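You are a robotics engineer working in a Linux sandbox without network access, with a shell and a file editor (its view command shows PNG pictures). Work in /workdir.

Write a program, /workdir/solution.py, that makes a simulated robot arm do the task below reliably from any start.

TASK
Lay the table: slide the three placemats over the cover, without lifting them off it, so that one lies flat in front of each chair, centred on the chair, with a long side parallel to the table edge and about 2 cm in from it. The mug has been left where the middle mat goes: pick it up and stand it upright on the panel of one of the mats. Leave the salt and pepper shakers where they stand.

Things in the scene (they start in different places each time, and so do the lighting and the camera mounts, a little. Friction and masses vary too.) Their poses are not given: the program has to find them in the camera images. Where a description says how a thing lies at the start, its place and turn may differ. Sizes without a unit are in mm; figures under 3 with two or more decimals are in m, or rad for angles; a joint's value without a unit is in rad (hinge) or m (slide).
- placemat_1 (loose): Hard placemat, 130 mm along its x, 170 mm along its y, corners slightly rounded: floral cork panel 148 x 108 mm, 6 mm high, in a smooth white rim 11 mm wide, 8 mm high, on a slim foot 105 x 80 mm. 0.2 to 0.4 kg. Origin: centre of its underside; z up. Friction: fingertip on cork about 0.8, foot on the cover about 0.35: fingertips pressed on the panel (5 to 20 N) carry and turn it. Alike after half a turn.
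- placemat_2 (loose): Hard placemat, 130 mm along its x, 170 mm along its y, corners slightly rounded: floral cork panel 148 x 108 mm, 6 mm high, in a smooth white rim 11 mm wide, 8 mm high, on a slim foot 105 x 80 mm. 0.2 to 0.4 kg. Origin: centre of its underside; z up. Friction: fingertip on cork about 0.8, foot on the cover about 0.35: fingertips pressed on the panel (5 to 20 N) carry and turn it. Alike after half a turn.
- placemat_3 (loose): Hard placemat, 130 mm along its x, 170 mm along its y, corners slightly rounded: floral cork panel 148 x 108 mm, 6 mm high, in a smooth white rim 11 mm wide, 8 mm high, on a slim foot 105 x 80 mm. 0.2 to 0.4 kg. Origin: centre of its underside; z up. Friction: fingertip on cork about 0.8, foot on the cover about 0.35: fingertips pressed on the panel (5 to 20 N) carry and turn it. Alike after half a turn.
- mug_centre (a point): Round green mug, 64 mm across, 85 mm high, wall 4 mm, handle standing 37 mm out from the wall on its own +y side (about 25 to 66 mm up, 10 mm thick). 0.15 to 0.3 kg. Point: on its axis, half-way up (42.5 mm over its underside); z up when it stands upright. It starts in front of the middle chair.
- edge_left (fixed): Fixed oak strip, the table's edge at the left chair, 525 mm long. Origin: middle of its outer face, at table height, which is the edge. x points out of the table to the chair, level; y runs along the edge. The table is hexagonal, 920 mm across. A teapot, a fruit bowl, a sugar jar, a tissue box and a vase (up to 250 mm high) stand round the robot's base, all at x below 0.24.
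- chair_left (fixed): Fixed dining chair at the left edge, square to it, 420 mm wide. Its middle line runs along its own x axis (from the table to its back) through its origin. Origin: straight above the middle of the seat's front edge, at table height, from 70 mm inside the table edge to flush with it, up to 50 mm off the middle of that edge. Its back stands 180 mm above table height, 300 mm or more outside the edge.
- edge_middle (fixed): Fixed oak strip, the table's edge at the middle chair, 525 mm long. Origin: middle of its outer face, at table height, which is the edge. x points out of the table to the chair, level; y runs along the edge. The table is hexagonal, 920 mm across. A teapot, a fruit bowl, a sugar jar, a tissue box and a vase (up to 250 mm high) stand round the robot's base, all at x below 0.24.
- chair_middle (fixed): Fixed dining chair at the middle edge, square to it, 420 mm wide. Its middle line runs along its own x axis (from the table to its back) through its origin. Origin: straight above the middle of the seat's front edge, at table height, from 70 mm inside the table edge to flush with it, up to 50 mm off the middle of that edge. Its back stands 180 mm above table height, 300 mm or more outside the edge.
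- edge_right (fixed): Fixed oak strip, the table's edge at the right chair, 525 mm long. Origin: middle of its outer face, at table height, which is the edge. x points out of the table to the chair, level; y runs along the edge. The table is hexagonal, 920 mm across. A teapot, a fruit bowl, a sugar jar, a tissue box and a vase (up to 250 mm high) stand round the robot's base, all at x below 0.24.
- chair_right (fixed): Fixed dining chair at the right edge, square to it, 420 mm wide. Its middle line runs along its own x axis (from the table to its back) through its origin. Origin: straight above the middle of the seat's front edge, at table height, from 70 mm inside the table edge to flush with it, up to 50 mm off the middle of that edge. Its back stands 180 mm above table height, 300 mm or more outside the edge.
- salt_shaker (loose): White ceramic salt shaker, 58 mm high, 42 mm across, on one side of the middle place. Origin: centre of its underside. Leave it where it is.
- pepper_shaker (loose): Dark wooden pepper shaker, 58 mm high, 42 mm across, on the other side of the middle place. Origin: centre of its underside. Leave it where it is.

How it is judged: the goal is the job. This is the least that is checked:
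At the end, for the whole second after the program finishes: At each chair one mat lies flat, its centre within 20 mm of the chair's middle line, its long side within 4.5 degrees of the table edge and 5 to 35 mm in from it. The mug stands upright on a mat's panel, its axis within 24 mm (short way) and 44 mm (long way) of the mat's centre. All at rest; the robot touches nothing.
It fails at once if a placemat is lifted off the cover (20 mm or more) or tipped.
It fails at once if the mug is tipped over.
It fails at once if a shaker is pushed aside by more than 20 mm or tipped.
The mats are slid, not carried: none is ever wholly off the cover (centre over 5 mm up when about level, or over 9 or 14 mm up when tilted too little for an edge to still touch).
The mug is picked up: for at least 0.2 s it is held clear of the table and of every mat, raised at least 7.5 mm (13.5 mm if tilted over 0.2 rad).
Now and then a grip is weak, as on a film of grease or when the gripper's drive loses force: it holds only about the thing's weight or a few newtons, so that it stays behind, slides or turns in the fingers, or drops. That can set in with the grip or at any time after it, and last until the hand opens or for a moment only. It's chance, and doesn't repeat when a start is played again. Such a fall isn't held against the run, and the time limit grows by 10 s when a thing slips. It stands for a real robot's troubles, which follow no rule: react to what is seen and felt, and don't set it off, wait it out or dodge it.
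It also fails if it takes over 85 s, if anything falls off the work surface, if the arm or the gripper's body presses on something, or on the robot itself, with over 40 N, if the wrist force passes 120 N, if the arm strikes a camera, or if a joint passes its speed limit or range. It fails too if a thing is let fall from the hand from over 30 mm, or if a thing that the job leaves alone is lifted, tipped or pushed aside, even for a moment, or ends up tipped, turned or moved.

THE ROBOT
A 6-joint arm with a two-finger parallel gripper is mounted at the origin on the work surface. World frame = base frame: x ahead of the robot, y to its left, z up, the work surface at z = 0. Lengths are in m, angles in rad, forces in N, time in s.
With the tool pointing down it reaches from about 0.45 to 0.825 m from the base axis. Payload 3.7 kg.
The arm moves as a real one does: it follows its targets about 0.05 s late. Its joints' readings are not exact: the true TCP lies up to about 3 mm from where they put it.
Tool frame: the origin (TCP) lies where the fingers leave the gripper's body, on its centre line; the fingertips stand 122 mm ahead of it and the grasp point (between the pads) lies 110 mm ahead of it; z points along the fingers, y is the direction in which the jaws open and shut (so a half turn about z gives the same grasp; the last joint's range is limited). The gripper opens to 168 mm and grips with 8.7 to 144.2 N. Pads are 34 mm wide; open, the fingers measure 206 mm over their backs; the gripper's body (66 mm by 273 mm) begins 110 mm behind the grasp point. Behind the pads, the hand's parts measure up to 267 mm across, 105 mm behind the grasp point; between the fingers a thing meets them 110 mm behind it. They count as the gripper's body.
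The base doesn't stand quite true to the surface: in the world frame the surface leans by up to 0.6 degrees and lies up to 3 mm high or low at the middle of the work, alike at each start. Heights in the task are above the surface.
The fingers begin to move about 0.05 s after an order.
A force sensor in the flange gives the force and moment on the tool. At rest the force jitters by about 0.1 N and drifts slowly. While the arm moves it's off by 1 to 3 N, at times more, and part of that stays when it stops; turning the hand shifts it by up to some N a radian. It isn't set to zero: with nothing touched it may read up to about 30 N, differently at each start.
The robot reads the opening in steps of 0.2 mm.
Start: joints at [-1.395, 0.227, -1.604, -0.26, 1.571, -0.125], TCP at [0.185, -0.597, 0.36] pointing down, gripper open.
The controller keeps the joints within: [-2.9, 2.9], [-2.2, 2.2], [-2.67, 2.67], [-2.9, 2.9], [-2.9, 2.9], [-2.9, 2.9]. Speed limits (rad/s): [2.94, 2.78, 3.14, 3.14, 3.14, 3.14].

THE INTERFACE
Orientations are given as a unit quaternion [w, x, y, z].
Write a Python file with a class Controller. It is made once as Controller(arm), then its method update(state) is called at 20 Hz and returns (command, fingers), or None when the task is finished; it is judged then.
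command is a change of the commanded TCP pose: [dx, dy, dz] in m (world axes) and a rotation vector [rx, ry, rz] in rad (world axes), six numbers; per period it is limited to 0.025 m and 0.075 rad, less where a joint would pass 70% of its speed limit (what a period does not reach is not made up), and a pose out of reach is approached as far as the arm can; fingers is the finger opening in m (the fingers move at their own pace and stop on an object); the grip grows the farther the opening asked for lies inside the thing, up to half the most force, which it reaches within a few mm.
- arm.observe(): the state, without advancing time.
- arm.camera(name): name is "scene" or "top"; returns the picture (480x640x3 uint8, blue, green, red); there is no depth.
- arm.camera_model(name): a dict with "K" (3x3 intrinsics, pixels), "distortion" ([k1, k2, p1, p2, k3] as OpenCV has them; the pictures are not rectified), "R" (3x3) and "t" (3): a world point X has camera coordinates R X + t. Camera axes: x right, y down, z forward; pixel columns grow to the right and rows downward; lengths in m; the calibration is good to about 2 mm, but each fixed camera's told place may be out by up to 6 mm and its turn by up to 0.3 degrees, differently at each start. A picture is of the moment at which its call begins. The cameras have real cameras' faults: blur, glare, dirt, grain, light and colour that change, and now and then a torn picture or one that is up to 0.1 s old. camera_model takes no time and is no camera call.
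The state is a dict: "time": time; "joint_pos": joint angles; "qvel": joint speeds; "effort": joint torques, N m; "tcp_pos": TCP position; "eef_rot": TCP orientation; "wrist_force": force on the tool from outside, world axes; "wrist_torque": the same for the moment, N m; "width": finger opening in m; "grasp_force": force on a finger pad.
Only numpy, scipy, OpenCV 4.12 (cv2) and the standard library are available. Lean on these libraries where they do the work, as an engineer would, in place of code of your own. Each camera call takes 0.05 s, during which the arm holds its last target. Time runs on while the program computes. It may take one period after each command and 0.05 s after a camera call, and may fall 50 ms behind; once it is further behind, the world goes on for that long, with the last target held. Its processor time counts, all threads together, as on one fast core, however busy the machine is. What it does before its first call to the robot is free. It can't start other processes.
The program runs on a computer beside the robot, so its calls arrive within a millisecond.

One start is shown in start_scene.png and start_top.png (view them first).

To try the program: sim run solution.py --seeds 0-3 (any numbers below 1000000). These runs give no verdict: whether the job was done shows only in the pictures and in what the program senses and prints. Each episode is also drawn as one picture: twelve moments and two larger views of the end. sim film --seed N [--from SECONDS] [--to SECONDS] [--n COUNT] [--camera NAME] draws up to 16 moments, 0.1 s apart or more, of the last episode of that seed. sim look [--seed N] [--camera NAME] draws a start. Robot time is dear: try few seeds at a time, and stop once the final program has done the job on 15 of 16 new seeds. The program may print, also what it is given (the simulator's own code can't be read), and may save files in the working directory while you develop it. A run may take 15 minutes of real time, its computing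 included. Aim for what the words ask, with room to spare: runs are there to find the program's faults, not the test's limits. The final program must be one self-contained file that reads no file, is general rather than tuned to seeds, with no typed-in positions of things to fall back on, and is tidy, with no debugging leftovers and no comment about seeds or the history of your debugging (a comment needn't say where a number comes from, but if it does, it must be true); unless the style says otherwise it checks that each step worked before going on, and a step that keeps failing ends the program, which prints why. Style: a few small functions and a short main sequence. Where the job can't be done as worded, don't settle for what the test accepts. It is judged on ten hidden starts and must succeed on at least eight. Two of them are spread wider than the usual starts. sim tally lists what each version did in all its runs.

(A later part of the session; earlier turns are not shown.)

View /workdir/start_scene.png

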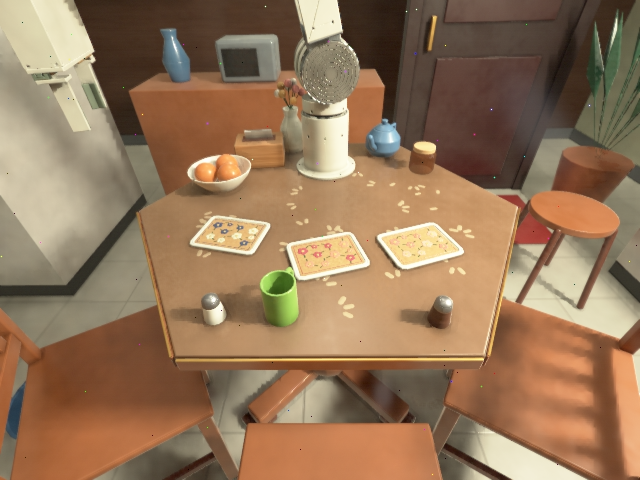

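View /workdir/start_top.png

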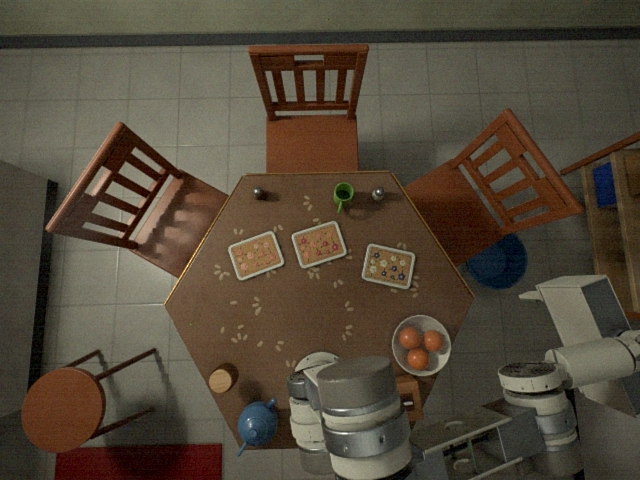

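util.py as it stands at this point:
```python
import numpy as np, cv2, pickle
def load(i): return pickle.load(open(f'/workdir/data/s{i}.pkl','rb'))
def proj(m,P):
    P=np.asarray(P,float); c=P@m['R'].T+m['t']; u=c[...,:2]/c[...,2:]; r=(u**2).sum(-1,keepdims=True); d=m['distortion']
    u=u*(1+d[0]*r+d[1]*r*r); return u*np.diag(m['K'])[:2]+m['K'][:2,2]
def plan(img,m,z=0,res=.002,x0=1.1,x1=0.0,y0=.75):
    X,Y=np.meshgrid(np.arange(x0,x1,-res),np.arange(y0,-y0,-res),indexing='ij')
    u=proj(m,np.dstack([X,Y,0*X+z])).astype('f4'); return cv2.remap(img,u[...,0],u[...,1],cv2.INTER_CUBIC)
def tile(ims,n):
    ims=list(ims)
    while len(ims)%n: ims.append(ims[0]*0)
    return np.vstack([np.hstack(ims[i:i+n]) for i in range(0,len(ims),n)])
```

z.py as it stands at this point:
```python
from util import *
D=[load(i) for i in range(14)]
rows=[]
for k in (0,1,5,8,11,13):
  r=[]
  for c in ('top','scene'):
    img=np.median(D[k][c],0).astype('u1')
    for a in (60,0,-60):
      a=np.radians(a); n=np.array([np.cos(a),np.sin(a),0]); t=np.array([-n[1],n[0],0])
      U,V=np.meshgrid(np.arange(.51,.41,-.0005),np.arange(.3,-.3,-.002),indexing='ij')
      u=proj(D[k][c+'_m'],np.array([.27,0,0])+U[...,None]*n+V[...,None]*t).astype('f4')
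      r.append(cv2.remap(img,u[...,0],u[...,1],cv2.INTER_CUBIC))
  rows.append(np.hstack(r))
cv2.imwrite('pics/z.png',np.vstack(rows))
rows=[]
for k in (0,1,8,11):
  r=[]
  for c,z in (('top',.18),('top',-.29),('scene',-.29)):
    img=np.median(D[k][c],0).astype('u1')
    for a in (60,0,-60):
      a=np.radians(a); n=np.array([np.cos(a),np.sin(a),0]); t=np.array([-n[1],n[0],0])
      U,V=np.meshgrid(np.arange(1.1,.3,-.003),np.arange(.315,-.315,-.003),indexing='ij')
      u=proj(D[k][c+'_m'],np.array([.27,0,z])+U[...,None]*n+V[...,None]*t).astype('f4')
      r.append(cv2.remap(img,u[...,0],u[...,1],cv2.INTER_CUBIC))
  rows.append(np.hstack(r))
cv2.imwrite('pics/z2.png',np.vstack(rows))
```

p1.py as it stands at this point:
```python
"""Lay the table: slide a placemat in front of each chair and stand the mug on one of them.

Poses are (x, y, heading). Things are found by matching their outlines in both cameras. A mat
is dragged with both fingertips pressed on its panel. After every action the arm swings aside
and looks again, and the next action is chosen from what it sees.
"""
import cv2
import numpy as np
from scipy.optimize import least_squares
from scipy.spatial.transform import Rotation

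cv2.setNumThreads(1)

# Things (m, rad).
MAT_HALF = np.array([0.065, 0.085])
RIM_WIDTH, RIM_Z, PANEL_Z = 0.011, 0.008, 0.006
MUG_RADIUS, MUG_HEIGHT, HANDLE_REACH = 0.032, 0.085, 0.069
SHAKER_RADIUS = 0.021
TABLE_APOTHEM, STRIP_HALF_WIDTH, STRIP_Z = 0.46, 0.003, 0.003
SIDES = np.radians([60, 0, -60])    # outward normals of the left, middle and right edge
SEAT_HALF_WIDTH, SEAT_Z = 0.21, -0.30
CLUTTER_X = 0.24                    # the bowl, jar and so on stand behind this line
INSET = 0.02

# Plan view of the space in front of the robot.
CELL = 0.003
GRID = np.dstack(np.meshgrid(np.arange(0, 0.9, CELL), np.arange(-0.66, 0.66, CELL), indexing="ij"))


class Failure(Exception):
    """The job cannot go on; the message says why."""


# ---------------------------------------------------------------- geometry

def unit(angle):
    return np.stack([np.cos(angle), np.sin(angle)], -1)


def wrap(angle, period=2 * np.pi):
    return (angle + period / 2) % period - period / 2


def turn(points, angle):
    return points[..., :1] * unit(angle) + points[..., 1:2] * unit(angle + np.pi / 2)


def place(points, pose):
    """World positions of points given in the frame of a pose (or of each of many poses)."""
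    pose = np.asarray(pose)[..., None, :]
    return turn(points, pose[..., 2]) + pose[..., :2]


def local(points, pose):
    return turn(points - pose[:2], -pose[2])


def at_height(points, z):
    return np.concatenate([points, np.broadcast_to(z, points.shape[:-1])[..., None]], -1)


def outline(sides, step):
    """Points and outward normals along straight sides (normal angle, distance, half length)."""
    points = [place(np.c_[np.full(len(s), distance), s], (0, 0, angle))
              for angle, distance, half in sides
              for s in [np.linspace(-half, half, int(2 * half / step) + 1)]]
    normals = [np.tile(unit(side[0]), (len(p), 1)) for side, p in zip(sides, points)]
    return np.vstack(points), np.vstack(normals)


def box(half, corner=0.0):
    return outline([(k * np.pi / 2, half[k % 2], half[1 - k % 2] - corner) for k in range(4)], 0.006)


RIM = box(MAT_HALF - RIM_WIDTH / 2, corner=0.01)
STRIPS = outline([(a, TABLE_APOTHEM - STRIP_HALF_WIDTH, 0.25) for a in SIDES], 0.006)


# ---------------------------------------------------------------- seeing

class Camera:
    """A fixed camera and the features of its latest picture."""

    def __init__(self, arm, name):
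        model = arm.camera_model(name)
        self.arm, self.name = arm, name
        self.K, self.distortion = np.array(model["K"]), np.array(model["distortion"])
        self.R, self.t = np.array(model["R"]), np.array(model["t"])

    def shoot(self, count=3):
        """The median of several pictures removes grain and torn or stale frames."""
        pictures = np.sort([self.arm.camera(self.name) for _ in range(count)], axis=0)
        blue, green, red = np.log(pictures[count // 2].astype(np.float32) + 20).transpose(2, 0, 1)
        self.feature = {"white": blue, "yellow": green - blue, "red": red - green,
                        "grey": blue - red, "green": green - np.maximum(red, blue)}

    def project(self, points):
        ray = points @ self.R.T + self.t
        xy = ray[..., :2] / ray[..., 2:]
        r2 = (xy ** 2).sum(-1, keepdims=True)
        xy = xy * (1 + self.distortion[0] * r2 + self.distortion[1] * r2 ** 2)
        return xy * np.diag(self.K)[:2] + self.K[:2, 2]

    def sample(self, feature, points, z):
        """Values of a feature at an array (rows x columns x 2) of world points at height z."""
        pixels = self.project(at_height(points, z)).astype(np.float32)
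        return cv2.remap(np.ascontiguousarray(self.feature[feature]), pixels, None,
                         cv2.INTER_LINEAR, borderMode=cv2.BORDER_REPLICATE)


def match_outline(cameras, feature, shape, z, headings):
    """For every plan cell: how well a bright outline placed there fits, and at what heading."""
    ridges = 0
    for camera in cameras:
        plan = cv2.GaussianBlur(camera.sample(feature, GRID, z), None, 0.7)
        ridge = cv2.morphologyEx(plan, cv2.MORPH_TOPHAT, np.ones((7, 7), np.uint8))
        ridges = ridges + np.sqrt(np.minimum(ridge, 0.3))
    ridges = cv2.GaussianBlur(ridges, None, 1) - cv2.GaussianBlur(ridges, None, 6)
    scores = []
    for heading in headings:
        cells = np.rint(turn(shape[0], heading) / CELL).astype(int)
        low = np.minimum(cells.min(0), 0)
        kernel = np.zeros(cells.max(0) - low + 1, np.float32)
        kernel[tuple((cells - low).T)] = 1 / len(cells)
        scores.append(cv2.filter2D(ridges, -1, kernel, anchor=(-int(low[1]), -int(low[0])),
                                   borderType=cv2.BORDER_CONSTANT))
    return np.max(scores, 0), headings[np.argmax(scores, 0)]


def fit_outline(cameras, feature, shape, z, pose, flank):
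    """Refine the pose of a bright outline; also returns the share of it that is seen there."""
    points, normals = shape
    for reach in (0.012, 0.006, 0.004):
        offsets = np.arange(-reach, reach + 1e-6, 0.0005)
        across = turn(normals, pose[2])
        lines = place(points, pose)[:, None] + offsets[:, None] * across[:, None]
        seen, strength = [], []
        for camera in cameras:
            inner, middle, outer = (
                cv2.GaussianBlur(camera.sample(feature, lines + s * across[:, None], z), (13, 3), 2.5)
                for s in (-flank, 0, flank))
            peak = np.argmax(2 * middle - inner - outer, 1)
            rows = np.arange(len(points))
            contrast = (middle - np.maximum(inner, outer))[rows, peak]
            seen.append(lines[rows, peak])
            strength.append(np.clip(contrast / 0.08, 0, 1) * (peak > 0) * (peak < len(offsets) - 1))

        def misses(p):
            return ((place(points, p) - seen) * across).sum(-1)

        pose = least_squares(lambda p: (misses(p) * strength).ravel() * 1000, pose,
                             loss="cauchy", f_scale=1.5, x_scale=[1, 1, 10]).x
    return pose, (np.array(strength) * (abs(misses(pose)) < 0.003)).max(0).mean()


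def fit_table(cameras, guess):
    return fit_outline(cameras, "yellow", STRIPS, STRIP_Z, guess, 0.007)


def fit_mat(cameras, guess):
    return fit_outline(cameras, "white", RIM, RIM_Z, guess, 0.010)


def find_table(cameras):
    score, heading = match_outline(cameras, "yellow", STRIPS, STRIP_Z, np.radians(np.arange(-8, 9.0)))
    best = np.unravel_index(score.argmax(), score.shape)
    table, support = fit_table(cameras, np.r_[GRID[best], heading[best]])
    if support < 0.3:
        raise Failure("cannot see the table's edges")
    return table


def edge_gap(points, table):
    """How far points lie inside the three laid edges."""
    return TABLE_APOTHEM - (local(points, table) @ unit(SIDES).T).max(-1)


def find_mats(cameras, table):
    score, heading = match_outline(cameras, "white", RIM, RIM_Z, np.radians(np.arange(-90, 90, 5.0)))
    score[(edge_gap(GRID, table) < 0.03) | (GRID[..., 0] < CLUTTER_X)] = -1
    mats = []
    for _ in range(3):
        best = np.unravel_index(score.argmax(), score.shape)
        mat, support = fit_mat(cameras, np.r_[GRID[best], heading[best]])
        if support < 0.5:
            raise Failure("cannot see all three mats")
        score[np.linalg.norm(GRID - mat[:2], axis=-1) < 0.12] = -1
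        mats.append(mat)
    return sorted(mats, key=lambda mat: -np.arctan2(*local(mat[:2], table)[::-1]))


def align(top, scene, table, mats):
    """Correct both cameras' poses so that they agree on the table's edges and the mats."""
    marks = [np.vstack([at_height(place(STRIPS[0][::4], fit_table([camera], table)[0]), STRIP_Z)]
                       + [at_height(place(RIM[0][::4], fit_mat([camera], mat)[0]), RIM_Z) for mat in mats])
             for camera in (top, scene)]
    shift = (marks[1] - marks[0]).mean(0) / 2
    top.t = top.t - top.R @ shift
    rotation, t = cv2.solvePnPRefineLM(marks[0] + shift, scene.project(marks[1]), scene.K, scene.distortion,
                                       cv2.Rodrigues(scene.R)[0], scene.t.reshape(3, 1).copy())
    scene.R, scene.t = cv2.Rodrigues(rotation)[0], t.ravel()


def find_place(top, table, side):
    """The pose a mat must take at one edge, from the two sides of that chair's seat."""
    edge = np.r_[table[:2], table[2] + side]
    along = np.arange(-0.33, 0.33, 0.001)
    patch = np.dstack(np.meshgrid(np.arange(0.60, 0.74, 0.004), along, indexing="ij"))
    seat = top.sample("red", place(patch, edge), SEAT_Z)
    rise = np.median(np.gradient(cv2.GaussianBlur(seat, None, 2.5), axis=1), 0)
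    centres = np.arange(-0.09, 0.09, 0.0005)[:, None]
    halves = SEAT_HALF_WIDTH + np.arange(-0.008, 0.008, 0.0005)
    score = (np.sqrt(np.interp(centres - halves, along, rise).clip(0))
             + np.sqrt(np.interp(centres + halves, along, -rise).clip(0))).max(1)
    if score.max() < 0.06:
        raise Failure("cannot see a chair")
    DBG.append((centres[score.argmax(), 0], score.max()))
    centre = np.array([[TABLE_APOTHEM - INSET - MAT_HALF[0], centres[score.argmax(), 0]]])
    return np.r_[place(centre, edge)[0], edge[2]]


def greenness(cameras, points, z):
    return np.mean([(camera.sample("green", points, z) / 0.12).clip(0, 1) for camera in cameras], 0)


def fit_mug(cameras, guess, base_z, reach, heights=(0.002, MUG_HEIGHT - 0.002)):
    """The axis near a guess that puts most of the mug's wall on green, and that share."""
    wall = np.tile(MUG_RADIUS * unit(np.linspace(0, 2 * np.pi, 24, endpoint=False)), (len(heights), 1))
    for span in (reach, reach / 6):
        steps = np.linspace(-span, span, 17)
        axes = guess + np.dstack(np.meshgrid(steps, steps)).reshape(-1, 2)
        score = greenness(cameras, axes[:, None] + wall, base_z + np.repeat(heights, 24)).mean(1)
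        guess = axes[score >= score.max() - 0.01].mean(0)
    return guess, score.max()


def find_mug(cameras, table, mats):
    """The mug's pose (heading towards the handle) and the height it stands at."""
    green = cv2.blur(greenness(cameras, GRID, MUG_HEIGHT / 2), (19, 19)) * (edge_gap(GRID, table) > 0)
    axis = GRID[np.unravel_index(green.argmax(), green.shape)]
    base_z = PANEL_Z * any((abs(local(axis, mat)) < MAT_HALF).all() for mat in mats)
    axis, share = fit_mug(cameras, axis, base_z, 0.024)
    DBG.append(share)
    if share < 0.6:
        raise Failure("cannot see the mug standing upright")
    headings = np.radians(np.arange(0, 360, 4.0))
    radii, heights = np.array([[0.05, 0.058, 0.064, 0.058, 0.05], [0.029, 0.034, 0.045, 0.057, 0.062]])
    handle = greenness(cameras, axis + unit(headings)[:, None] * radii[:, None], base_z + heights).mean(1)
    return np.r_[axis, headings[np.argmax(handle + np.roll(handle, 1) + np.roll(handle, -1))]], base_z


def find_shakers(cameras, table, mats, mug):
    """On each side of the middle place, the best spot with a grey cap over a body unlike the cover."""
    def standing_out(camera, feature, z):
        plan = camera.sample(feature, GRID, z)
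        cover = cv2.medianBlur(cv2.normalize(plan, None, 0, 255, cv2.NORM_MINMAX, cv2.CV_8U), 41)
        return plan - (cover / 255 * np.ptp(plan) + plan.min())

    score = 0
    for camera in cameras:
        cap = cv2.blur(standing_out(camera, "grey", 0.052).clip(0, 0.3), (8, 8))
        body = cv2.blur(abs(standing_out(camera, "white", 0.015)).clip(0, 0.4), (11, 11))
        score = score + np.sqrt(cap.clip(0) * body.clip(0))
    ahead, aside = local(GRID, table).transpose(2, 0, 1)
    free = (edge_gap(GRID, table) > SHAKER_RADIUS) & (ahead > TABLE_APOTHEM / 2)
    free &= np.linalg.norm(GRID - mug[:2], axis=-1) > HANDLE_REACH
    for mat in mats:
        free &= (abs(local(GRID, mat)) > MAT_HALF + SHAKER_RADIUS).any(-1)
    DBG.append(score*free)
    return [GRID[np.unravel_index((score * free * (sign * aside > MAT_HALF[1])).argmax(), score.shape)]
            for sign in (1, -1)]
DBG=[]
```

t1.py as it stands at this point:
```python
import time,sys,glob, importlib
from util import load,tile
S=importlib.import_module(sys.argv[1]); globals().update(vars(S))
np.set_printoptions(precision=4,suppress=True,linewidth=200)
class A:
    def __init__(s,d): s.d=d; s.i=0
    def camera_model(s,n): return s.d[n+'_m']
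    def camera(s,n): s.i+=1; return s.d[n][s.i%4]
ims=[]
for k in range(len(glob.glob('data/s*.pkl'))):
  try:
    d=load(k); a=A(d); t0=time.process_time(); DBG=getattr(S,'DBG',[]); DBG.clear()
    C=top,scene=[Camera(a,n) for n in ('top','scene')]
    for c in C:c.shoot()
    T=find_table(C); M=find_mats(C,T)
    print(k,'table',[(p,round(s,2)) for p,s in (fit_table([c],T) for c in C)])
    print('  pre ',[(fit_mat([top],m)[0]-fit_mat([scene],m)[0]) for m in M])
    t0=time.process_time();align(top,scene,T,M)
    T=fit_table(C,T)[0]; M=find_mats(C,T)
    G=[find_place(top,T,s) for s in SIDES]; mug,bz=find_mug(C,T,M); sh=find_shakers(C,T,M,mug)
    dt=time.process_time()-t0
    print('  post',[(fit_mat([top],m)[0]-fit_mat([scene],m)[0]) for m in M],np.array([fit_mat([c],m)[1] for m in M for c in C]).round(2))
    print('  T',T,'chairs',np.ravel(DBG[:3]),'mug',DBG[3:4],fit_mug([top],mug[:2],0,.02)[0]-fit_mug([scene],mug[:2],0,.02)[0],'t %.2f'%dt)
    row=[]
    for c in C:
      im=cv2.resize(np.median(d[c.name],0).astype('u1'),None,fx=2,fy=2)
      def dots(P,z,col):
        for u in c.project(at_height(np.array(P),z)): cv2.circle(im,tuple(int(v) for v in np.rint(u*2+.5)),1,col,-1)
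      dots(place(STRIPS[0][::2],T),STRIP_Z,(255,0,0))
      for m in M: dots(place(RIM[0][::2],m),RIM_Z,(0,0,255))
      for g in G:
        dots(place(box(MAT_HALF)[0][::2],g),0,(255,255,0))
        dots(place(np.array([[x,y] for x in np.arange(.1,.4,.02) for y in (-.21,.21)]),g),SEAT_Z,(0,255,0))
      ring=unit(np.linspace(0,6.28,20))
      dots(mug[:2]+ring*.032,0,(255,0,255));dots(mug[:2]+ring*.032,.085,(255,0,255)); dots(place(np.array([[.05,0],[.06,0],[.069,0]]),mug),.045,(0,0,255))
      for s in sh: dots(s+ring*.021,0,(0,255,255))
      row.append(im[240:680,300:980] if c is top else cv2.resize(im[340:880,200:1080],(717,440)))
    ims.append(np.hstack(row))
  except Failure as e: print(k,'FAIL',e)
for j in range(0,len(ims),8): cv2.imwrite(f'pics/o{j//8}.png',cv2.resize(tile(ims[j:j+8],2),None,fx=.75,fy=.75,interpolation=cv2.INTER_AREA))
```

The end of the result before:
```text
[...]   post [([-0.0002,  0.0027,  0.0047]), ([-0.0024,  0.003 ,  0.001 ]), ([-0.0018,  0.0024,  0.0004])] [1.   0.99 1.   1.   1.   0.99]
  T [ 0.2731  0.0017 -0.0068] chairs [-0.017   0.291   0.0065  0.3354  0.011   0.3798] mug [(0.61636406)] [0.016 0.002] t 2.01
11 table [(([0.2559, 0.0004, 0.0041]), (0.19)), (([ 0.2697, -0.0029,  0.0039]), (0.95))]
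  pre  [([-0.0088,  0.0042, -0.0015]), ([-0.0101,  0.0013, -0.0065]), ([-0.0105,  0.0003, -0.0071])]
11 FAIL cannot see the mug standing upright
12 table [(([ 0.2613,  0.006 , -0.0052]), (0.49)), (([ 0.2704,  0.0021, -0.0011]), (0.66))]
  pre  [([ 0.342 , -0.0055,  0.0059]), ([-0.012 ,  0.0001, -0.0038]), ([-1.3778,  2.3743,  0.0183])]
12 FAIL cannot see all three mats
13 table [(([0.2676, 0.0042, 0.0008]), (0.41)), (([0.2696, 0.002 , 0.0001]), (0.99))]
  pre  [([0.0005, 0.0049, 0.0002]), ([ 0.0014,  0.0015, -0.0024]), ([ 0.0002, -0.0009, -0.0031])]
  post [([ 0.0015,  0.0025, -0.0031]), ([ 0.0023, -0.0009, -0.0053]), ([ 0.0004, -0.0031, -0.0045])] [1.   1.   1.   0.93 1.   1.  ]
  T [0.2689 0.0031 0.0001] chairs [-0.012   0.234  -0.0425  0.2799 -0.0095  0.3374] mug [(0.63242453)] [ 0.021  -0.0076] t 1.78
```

```bash
cd /workdir; cat > z.py <<'E'
from util import *
D=[load(i) for i in range(14)]
rows=[]
for k in (0,1,4,5,8,11):
  r=[]
  for c in ('top','scene'):
    img=np.log(np.median(D[k][c],0).astype('f4')+20)
    fs=[img[...,1]-img[...,0], img[...,1], img[...,1]*2-img[...,0]-img[...,2]]
    for a in (60,0,-60):
      a=np.radians(a); n=np.array([np.cos(a),np.sin(a),0]); t=np.array([-n[1],n[0],0])
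      U,V=np.meshgrid(np.arange(.485,.435,-.0007),np.arange(.3,-.3,-.002),indexing='ij')
      u=proj(D[k][c+'_m'],np.array([.27,0,0])+U[...,None]*n+V[...,None]*t).astype('f4')
      o=[cv2.remap(np.ascontiguousarray(f),u[...,0],u[...,1],cv2.INTER_LINEAR) for f in fs]
      r.append(np.vstack([(128+(x-np.median(x[-8:]))*300).clip(0,255) for x in o]))
  rows.append(np.hstack(r))
cv2.imwrite('pics/z.png',np.vstack(rows))
E
python3 z.py
```

View /workdir/pics/z.png

View /workdir/pics/o0.png

```text
[ WARN:0@0.897] global loadsave.cpp:1063 imwrite_ Unsupported depth image for selected encoder is fallbacked to CV_8U.
```

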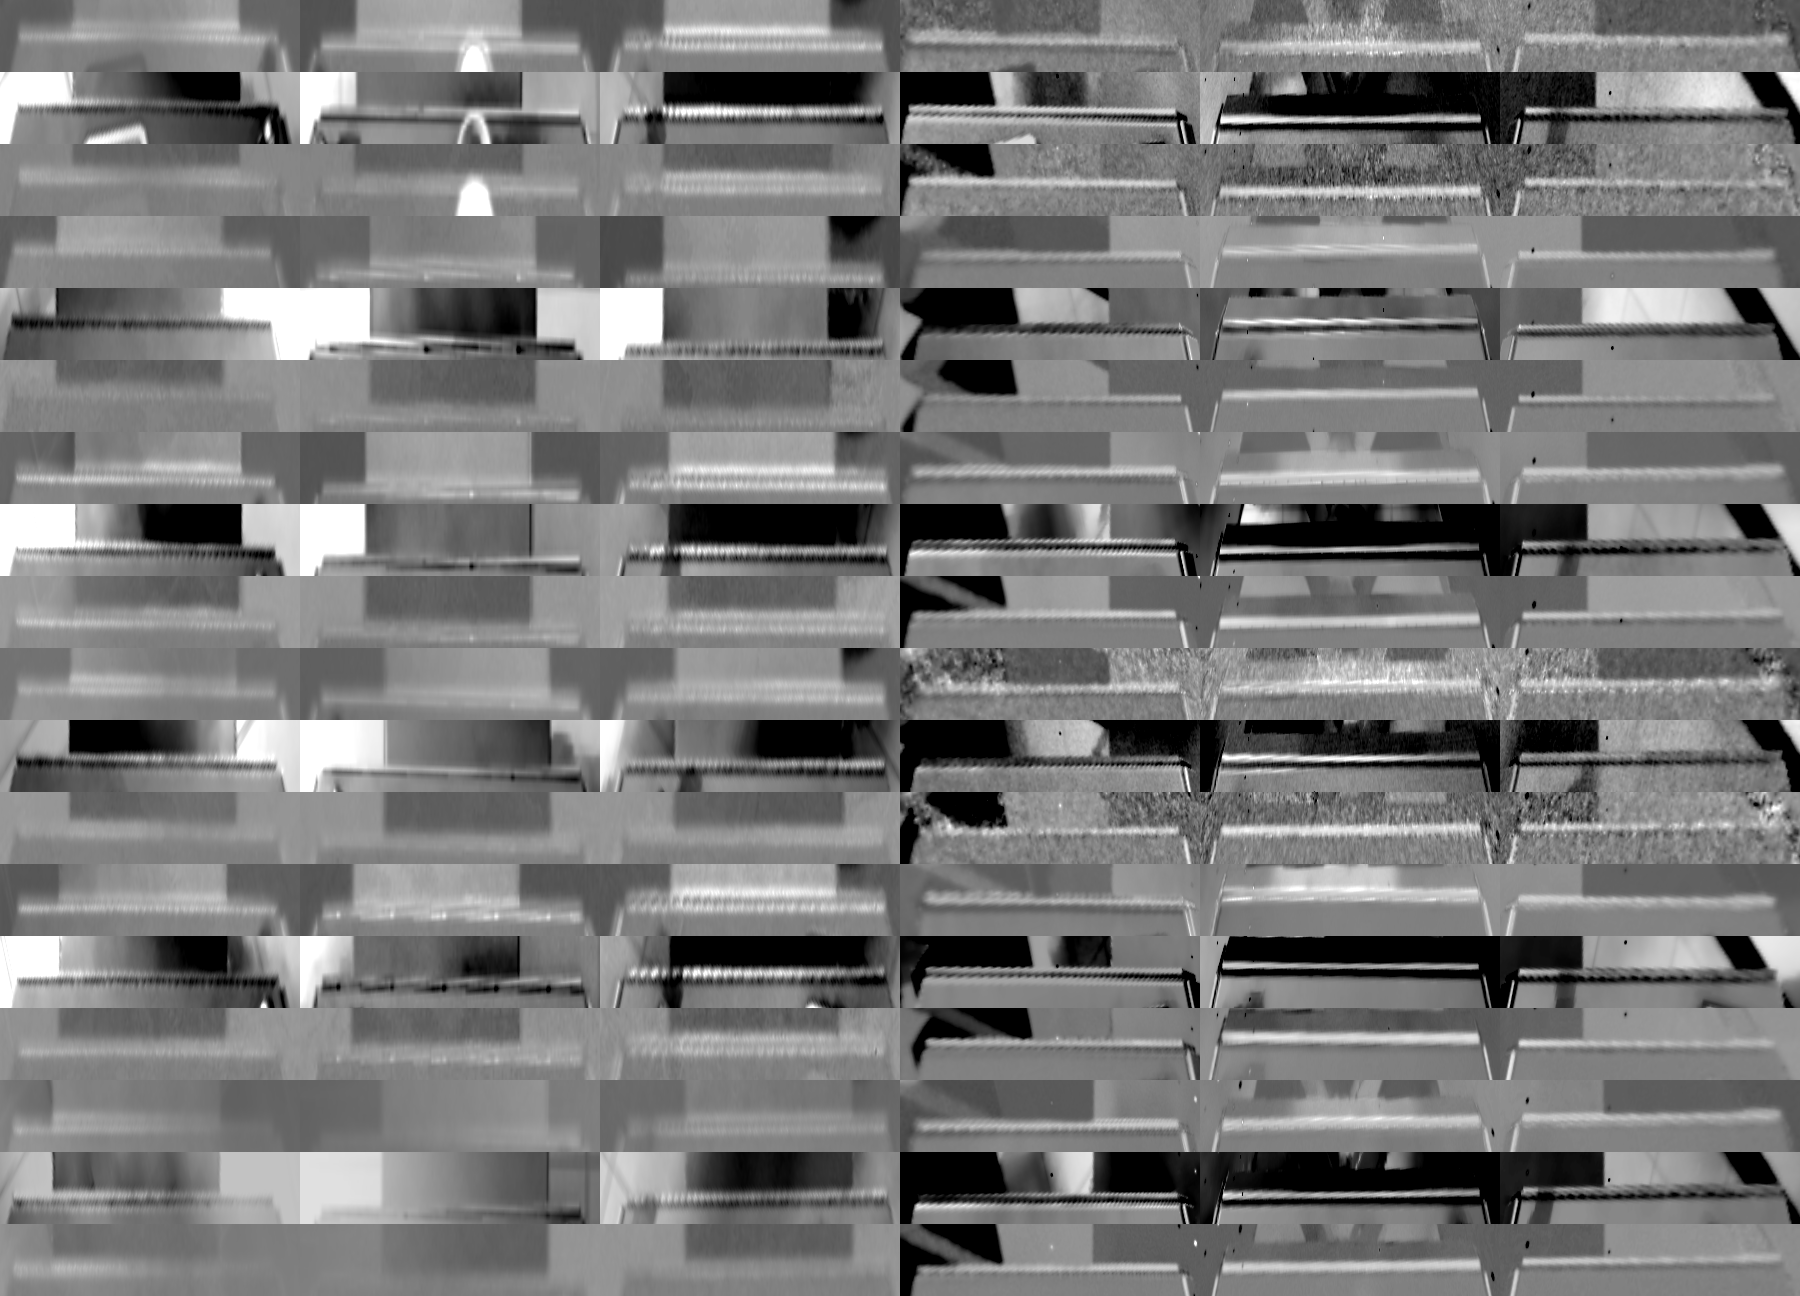

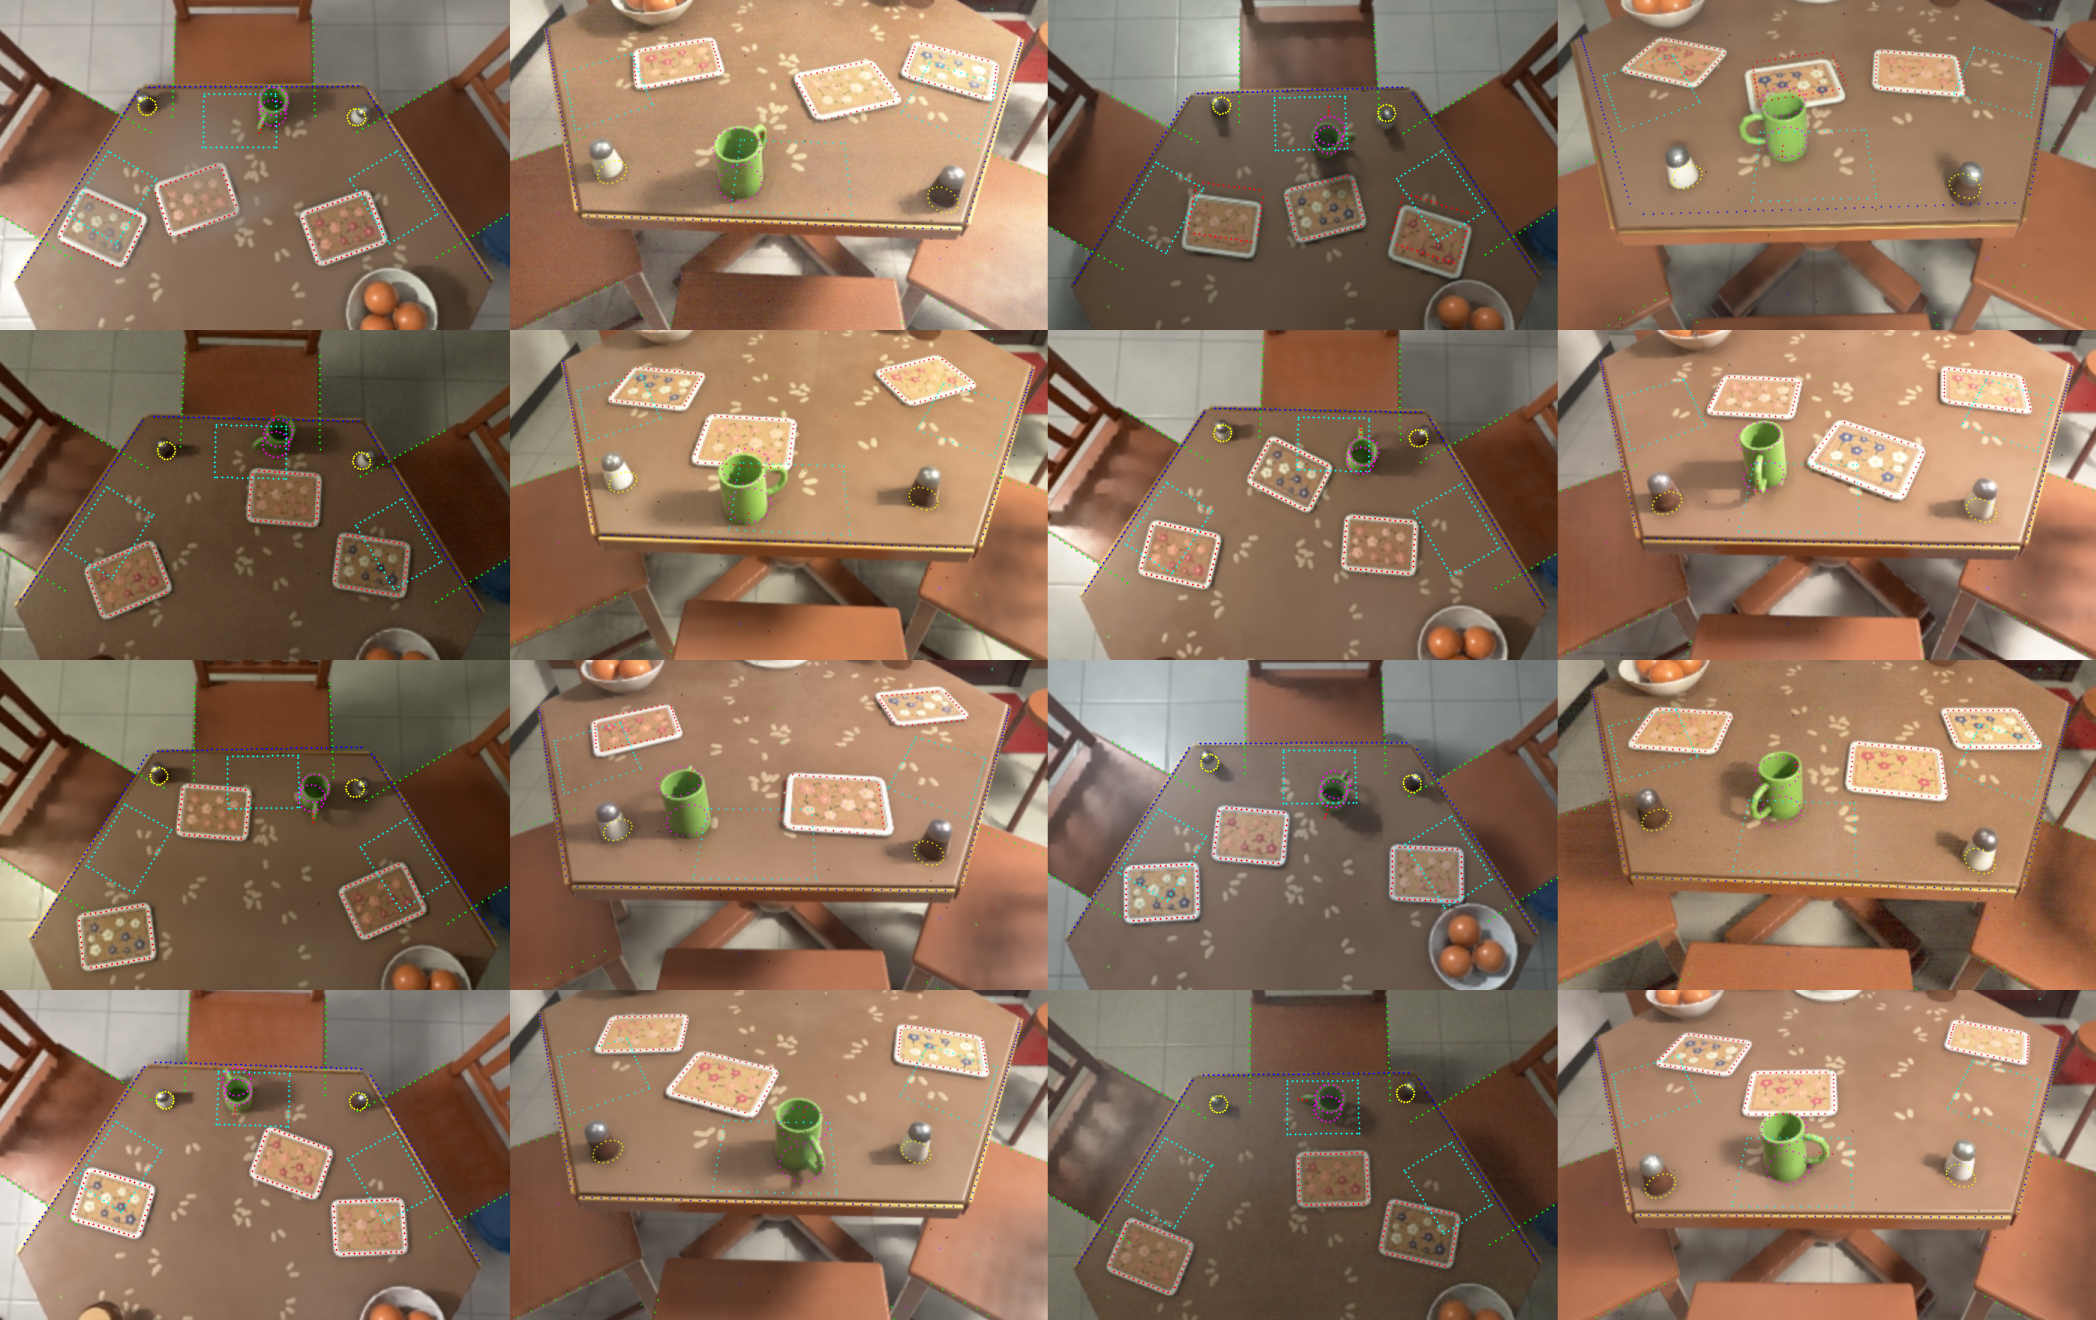

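```bash
cd /workdir; python3 - <<'E'
s=open('p1.py').read()
a=s.index('class Camera'); b=s.index('def match_outline')
s=s[:a]+'''class Camera:
    """A fixed camera and the colour features of its latest picture."""

    def __init__(self, arm, name):
        model = arm.camera_model(name)
        self.arm, self.name = arm, name
        self.K, self.distortion = np.array(model["K"]), np.array(model["distortion"])
        self.told = self.pose = np.c_[model["R"], model["t"]]

    def shoot(self, count=3):
        """The median of several pictures removes grain and torn or stale frames."""
        picture = np.median([self.arm.camera(self.name) for _ in range(count)], axis=0)
        blue, green, red = cv2.split(np.log(picture.astype(np.float32) + 20))
        self.feature = {"white": blue, "red": red - green, "grey": blue - red, "green": 2 * green - red - blue}

    def correct(self, error, surface):
        """Move the told pose by a turn and a shift, and count heights from a leaning surface."""
        rotation = cv2.Rodrigues(error[:3])[0]
        lean = np.eye(4)
        lean[2, [0, 1, 3]] = surface
        self.pose = rotation @ self.told @ lean + np.c_[np.zeros((3, 3)), error[3:]]

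    def project(self, points, z):
        ray = at_height(points, z) @ self.pose[:, :3].T + self.pose[:, 3]
        x, y = ray[..., 0] / ray[..., 2], ray[..., 1] / ray[..., 2]
        scale = np.polyval([self.distortion[1], self.distortion[0], 1], x * x + y * y)
        return np.stack([x * scale, y * scale], -1) * np.diag(self.K)[:2] + self.K[:2, 2]

    def sample(self, feature, points, z):
        """Values of a feature at an array (rows x columns x 2) of world points at height z."""
        return cv2.remap(self.feature[feature], self.project(points, z).astype(np.float32), None,
                         cv2.INTER_LINEAR, borderMode=cv2.BORDER_REPLICATE)


'''+'''def match_outline(cameras, line, headings):
    """For every plan cell: how well a line placed there fits, and at what heading."""
    ridges = 0
    for camera in cameras:
        plan = cv2.GaussianBlur(camera.sample(line.feature, GRID, line.z), None, 0.7)
        ridge = cv2.morphologyEx(plan, cv2.MORPH_TOPHAT, np.ones((7, 7), np.uint8))
        ridges = ridges + np.sqrt(np.minimum(ridge, 0.3))
    ridges = cv2.GaussianBlur(ridges, None, 1) - cv2.GaussianBlur(ridges, None, 6)
    scores = []
    for heading in headings:
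        cells = np.rint(turn(line.points, heading) / CELL).astype(int)
        low = np.minimum(cells.min(0), 0)
        kernel = np.zeros(cells.max(0) - low + 1, np.float32)
        kernel[tuple((cells - low).T)] = 1 / len(cells)
        scores.append(cv2.filter2D(ridges, -1, kernel, anchor=(-int(low[1]), -int(low[0])),
                                   borderType=cv2.BORDER_CONSTANT))
    return np.max(scores, 0), headings[np.argmax(scores, 0)]


def fit_outline(cameras, line, pose, reach=0.008):
    """The best pose of a line within reach of a guess, and the share of the line seen there."""
    step, flank = 0.00025, 40
    across = turn(line.normals, pose[2])
    points = place(line.points, pose)
    offsets = np.arange(-240, 241) * step
    ridges = []
    for camera in cameras:
        profile = cv2.GaussianBlur(camera.sample(line.feature, points[:, None] + offsets[:, None] * across[:, None],
                                                 line.z), None, sigmaX=8, sigmaY=1)
        inner, outer = np.roll(profile, flank, 1), np.roll(profile, -flank, 1)
        ridge = (profile - (inner + outer) / 2 - abs(inner - outer) / 4).clip(0)
        ridges.append(ridge / (ridge + 0.2))
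    ridges, rows = np.array(ridges), np.arange(len(points))
    lever = np.linalg.norm(line.points - line.points.mean(0), axis=1).max()
    cube = np.stack(np.meshgrid(*[np.linspace(-1, 1, 11)] * 3), -1).reshape(-1, 3) * [1, 1, 0.5 / lever]
    for span in (reach, reach / 4, reach / 16):
        poses = pose + span * cube
        columns = ((place(line.points, poses) - points) * across).sum(-1) / step + 240
        columns = np.rint(columns).astype(int).clip(0, 480)
        best = ridges.sum(0)[rows, columns].sum(1).argmax()
        pose = poses[best]
    return pose, (ridges.max(0)[rows, columns[best]] > 0.15).mean()


def edge_gap(points, table):
    """How far points lie inside the three laid edges."""
    return TABLE_APOTHEM - (local(points, table) @ unit(SIDES).T).max(-1)


def find_table(cameras):
    score, heading = match_outline(cameras, STRIPS, np.radians(np.arange(-8, 9.0)))
    best = np.unravel_index(score.argmax(), score.shape)
    table, seen = fit_outline(cameras, STRIPS, np.r_[GRID[best], heading[best]])
    if seen < 0.4:
        raise Failure("cannot see the table's edges")
    return table


def find_mats(cameras, table):
    """The three mats' poses, from left to right."""
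    score, heading = match_outline(cameras, RIM, np.radians(np.arange(-90, 90, 5.0)))
    score[(edge_gap(GRID, table) < 0.03) | (GRID[..., 0] < CLUTTER_X)] = -1
    mats = []
    for _ in range(3):
        best = np.unravel_index(score.argmax(), score.shape)
        mat, seen = fit_outline(cameras, RIM, np.r_[GRID[best], heading[best]])
        if seen < 0.6:
            raise Failure("cannot see all three mats")
        score[np.linalg.norm(GRID - mat[:2], axis=-1) < 0.12] = -1
        mats.append(mat)
    return sorted(mats, key=lambda mat: -np.arctan2(*local(mat[:2], table)[::-1]))


def align(cameras, table, mats):
    """Adjust cameras, surface and things together until both pictures agree; returns the table."""
    things = np.array([table, *mats])
    parts = [(strips([side]), 0, 0.3) for side in SIDES] + [(RIM, i, 1.0) for i in (1, 2, 3)]
    marks = []
    for camera in cameras:
        for line, i, weight in parts:
            pose, seen = fit_outline([camera], line, things[i], 0.02)
            pixels = camera.project(place(line.points, pose), line.z)
            along = camera.project(place(line.points + turn(line.normals, np.pi / 2) / 1000, pose), line.z) - pixels
            across = turn(along, np.pi / 2) / np.linalg.norm(along, axis=1, keepdims=True)
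            marks.append((camera, line, i, pixels, across * weight * seen ** 2))
            MK.append((pose,seen))
    spread = np.r_[np.tile([0.003] * 3 + [0.0035] * 3, 2), 0.005, 0.005, 0.003]

    def misfit(x):
        for camera, error in zip(cameras, x[:12].reshape(2, 6)):
            camera.correct(error, x[12:15])
        poses = x[15:].reshape(4, 3)
        return np.concatenate([x[:15] / spread] + [
            ((camera.project(place(line.points[::4], poses[i]), line.z) - pixels[::4]) * across[::4]).sum(1) * 2
            for camera, line, i, pixels, across in marks])

    x = least_squares(misfit, np.r_[np.zeros(15), things.ravel()], loss="soft_l1", x_scale=0.01, max_nfev=15).x
    misfit(x)
    MK.append(x)
    return x[15:18]
MK=[]

'''+s[s.index('def find_place'):]
a=s.index('def outline'); b=s.index('# ---------------------------------------------------------------- seeing')
s=s[:a]+'''def outline(sides):
    """Points and outward normals along straight sides (normal angle, distance, half length)."""
    points, normals = [], []
    for angle, distance, half in sides:
        along = np.linspace(-half, half, int(half / 0.003) + 1)[:, None]
        points.append(distance * unit(angle) + along * unit(angle + np.pi / 2))
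        normals.append(np.tile(unit(angle), (len(along), 1)))
    return np.vstack(points), np.vstack(normals)


def box(half, corner=0.0):
    return outline([(k * np.pi / 2, half[k % 2], half[1 - k % 2] - corner) for k in range(4)])


def strips(sides):
    return Line(*outline([(side, TABLE_APOTHEM - STRIP_HALF_WIDTH, 0.25) for side in sides]), STRIP_Z, "green")


Line = namedtuple("Line", "points normals z feature")   # a thin band, bright in one colour feature
RIM = Line(*box(MAT_HALF - RIM_WIDTH / 2, corner=0.01), RIM_Z, "white")
STRIPS = strips(SIDES)


'''+s[b:]
s=s.replace('import cv2\n','from collections import namedtuple\n\nimport cv2\n')
s=s.replace('''(camera.sample("green", points, z) / 0.12).clip(0, 1)''','''(camera.sample("green", points, z) / camera.mug_green * 2 - 0.4).clip(0, 1)''')
s=s.replace('''    green = cv2.blur(greenness(cameras, GRID, MUG_HEIGHT / 2), (19, 19)) * (edge_gap(GRID, table) > 0)
    axis = GRID[np.unravel_index(green.argmax(), green.shape)]
''','''    plans = [cv2.blur(camera.sample("green", GRID, MUG_HEIGHT / 2), (15, 15)) for camera in cameras]
    best = np.unravel_index((sum(plans) * (edge_gap(GRID, table) > 0)).argmax(), GRID.shape[:2])
    for camera, plan in zip(cameras, plans):
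        camera.mug_green = max(plan[best], 0.1)
    axis = GRID[best]
''')
open('p1.py','w').write(s)
t=open('t1.py').read()
a=t.index("    print(k,'table'"); b=t.index("    G=[")
t=t[:a]+'''    MK=getattr(S,'MK',[]); MK.clear(); T=align(C,T,M); t1=time.process_time()-t0
    if MK:
      d_=[(p[:2]-[.27,0])@unit(SIDES[i%6]+p[2]) for i,(p,_) in enumerate(MK[:12]) if i%6<3]; DD.append(d_); XX.append(MK[-1][:18])
      print(k,np.array(d_)*1000,np.array([m[1] for m in MK[:12]]).round(2),MK[-1][12:15])
    t0=time.process_time();M=find_mats(C,T)
'''+t[b:]
t=t.replace("ims=[]","ims=[];DD=[];XX=[]\nfit_mat=lambda c,m:fit_outline(c,RIM,m)").replace("c.project(at_height(np.array(P),z))","c.project(np.array(P),z)").replace("'t %.2f'%dt","'t %.2f %.2f'%(t1,dt)")
t+="\nif DD: print(np.mean(DD,0)*1000,np.std(DD,0)*1000,np.mean(XX,0),np.std(XX,0),sep='\\n')\n"
open('t1.py','w').write(t)
E
OMP_NUM_THREADS=1 python3 t1.py p1 | sed 's/array//g; s/np.float..//g'
```

```text
0 [ 3.315  -2.6911 -1.3193  0.9422 -3.1145  1.0966] [0.94 0.76 1.   1.   1.   1.   1.   1.   1.   0.98 0.99 1.  ] [0.0011 0.001  0.0001]
  post [([0.0008, 0.0002, 0.0059]), ([-0.0003,  0.0005,  0.    ]), ([ 0.0005, -0.0005, -0.0059])] [1. 1. 1. 1. 1. 1.]
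  T [ 0.2721  0.0021 -0.0032] chairs [0.     0.2904 0.032  0.3259 0.0015 0.3755] mug [(0.70396215)] [-0.0031 -0.0028] t 3.27 1.71
1 [  3.7307 -12.512  -14.3087   0.7739   6.39     2.704 ] [0.64 0.68 0.74 0.96 1.   0.95 0.63 1.   0.49 1.   0.79 1.  ] [-0.0051  0.0026  0.001 ]
  post [([0.0007, 0.0007, 0.0005]), ([0.0007, 0.0002, 0.0037]), ([ 0.    , -0.0009,  0.    ])] [1.   1.   1.   0.87 1.   1.  ]
  T [0.2698 0.004  0.0006] chairs [ 0.013   0.3163 -0.0155  0.2779  0.013   0.3785] mug [(0.7223396)] [ 0.0163 -0.0032] t 2.75 1.67
2 [ 3.8948 -0.5951  3.0743  3.5552  2.9469 -2.6631] [0.99 0.61 0.75 1.   1.   1.   1.   1.   0.99 1.   0.87 1.  ] [-0.0013  0.0016  0.0009]
  post [([ 0.0001,  0.0012, -0.0005]), ([ 0.0005,  0.0005, -0.0091]), ([-0.0004, -0.0013, -0.0048])] [1.   1.   1.   0.87 1.   1.  ]
  T [0.2719 0.0033 0.0011] chairs [ 0.018   0.2992  0.0105  0.3431 -0.0325  0.3817] mug [(0.6975897)] [-0.0034  0.0014] t 3.02 1.72
3 [-3.851  -5.7121  3.3494  1.4777  3.9247  1.2303] [0.82 0.76 0.89 1.   1.   1.   1.   1.   1.   1.   1.   1.  ] [-0.0016  0.      0.0011]
  post [([-0.0001,  0.001 ,  0.0016]), ([0.0001, 0.    , 0.    ]), ([-0.0001, -0.0009,  0.0005])] [1. 1. 1. 1. 1. 1.]
  T [ 0.271  -0.0007  0.0033] chairs [ 0.0265  0.2801 -0.0425  0.3243 -0.0155  0.3731] mug [(0.65164316)] [ 0.0166 -0.008 ] t 2.89 1.58
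4 [ -4.375  -12.4725  -5.9504   1.0805  -1.13     1.7039] [0.89 0.85 0.75 1.   1.   1.   1.   1.   1.   1.   1.   1.  ] [-0.0017  0.0014  0.0004]
  post [([0.0004, 0.0004, 0.0005]), ([-0.0005,  0.0003,  0.    ]), ([ 0.0001, -0.0003, -0.0016])] [1. 1. 1. 1. 1. 1.]
  T [0.2693 0.0012 0.0019] chairs [-0.0195  0.3036  0.0085  0.3585  0.0015  0.3809] mug [(0.69702786)] [-0.0029 -0.0026] t 2.86 1.77
5 [-0.2684 -7.9779 -3.7135  0.692   3.749   4.4728] [0.69 0.74 0.83 1.   1.   1.   0.94 1.   0.94 1.   1.   1.  ] [-0.001   0.0011  0.0006]
  post [([0.0004, 0.0005, 0.0064]), ([-0.0003,  0.    ,  0.    ]), ([-0.0002, -0.0002, -0.0027])] [1. 1. 1. 1. 1. 1.]
  T [0.2721 0.0002 0.0005] chairs [-0.0065  0.2637 -0.0435  0.289  -0.023   0.3579] mug [(0.69824284)] [ 0.0159 -0.0039] t 2.89 1.66
6 [-4.4634 -6.4698  3.6303  3.0104  4.1396  4.9186] [0.67 0.87 0.93 1.   1.   1.   0.68 1.   0.6  1.   0.89 1.  ] [-0.0004  0.0004  0.0011]
  post [([ 0.0002,  0.0004, -0.0021]), ([-0.0004,  0.0003, -0.0027]), ([-0.0002, -0.0003, -0.0032])] [1.   1.   1.   0.89 1.   1.  ]
  T [ 0.2717 -0.0018  0.0057] chairs [ 0.001   0.3456  0.0515  0.3295 -0.001   0.3904] mug [(0.68487924)] [ 0.0023 -0.0058] t 3.25 2.03
7 [-4.987  -9.019  -0.3001  2.8525  0.2524 -1.3109] [0.92 0.85 0.94 1.   1.   1.   1.   1.   1.   1.   1.   1.  ] [-0.0017  0.0003  0.0007]
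  post [([0.0005, 0.0004, 0.0032]), ([-0.0002,  0.0001,  0.0032]), ([ 0.0003, -0.0005,  0.0016])] [1. 1. 1. 1. 1. 1.]
  T [0.2696 0.0004 0.0003] chairs [ 0.0105  0.3044 -0.018   0.3317 -0.0285  0.3969] mug [(0.66695714)] [ 0.0053 -0.0044] t 3.24 1.88
8 [-2.1428 -5.5843  1.6082  3.7293  9.6927  3.6779] [0.95 0.92 0.96 1.   1.   0.96 1.   1.   1.   0.95 0.89 1.  ] [-0.0031 -0.0008  0.0012]
  post [([0.0004, 0.0015, 0.0011]), ([ 0.0002, -0.0014, -0.0187]), ([ 0.0001, -0.0004, -0.008 ])] [1.  1.  1.  0.9 1.  1. ]
  T [ 0.2747 -0.0005  0.0007] chairs [ 0.024   0.3092  0.0355  0.3448 -0.012   0.4022] mug [(0.64937454)] [0.0064 0.003 ] t 2.96 1.58
9 [ 5.5765  0.2679 -0.5302  1.8767 -0.7093 -2.3259] [0.99 0.62 0.83 1.   1.   1.   0.73 1.   1.   1.   1.   1.  ] [-0.0004  0.0027  0.0011]
  post [([ 0.0005,  0.0004, -0.0037]), ([0.    , 0.0003, 0.    ]), ([ 0.    , -0.0009,  0.0011])] [1. 1. 1. 1. 1. 1.]
  T [0.2705 0.0028 0.0004] chairs [-0.02    0.2804  0.0215  0.3117  0.0235  0.3543] mug [(0.7119694)] [0.0066 0.0065] t 2.83 1.60
10 [-0.6721 -7.9738 -2.6088  6.3601  3.5616 -1.8269] [0.98 0.88 0.96 1.   1.   1.   1.   1.   1.   1.   1.   1.  ] [-0.0011  0.0014  0.0013]
  post [([0.0002, 0.0005, 0.0005]), ([ 0.    , -0.0002,  0.0011]), ([ 0.    , -0.0008,  0.    ])] [1. 1. 1. 1. 1. 1.]
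  T [ 0.2718  0.0037 -0.0014] chairs [-0.0245  0.292   0.0025  0.3343  0.0135  0.3795] mug [(0.6374902)] [ 0.0202 -0.0001] t 2.85 1.59
11 [ -4.4008 -14.2323  -4.0054  -3.2518   0.3495   3.0141] [0.56 0.04 0.68 1.   1.   1.   1.   1.   1.   1.   1.   0.99] [-0.0011  0.0007  0.0007]
  post [([-0.0007,  0.0008, -0.0037]), ([-0.0006,  0.0001, -0.0032]), ([ 0.0002, -0.0006,  0.    ])] [1. 1. 1. 1. 1. 1.]
  T [ 0.2672 -0.002   0.0043] chairs [ 0.0315  0.186  -0.0355  0.2138 -0.0425  0.2915] mug [(0.7755253)] [ 0.0061 -0.0082] t 2.81 1.59
12 [ 2.7358 -6.7354 -7.0032  2.2616  5.7136  0.3893] [0.69 0.67 0.83 1.   1.   1.   0.68 1.   0.71 0.96 0.98 0.95] [-0.0028 -0.0002  0.0007]
  post [([ 0.0001,  0.0008, -0.0016]), ([0.0006, 0.    , 0.0005]), ([-0.0001, -0.0007, -0.0016])] [1. 1. 1. 1. 1. 1.]
  T [ 0.2701  0.0034 -0.0025] chairs [ 0.027   0.3249 -0.012   0.3238 -0.0015  0.4022] mug [(0.6100529)] [ 0.0233 -0.0059] t 2.74 1.61
13 [ 4.448  -0.3993 -0.4482  1.2246 -0.1737 -1.0092] [0.8  0.55 0.75 1.   1.   1.   1.   1.   1.   1.   1.   1.  ] [0.0013 0.0002 0.0009]
  post [([0.    , 0.0007, 0.0064]), ([0.0009, 0.0001, 0.0048]), ([-0.0004, -0.0008,  0.0011])] [1. 1. 1. 1. 1. 1.]
  T [ 0.2705  0.0022 -0.0002] chairs [-0.0075  0.2344 -0.041   0.28   -0.012   0.3409] mug [(0.7375021)] [ 0.0047 -0.0004] t 2.70 1.58
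[-0.1043 -6.579  -2.0375  1.8989  2.5423  1.0051]
[3.7941 4.4411 4.6786 2.0657 3.3445 2.4542]
[-0.0023  0.0004  0.0019  0.0002  0.0004 -0.0026 -0.0007 -0.001  -0.0013  0.0002  0.0009 -0.0003 -0.0014  0.0009  0.0008  0.2709  0.0013  0.0008]
[0.0019 0.0009 0.0012 0.0011 0.0015 0.0028 0.0004 0.0008 0.0011 0.0011 0.002  0.0015 0.0016 0.001  0.0003 0.0017 0.002  0.0023]
```

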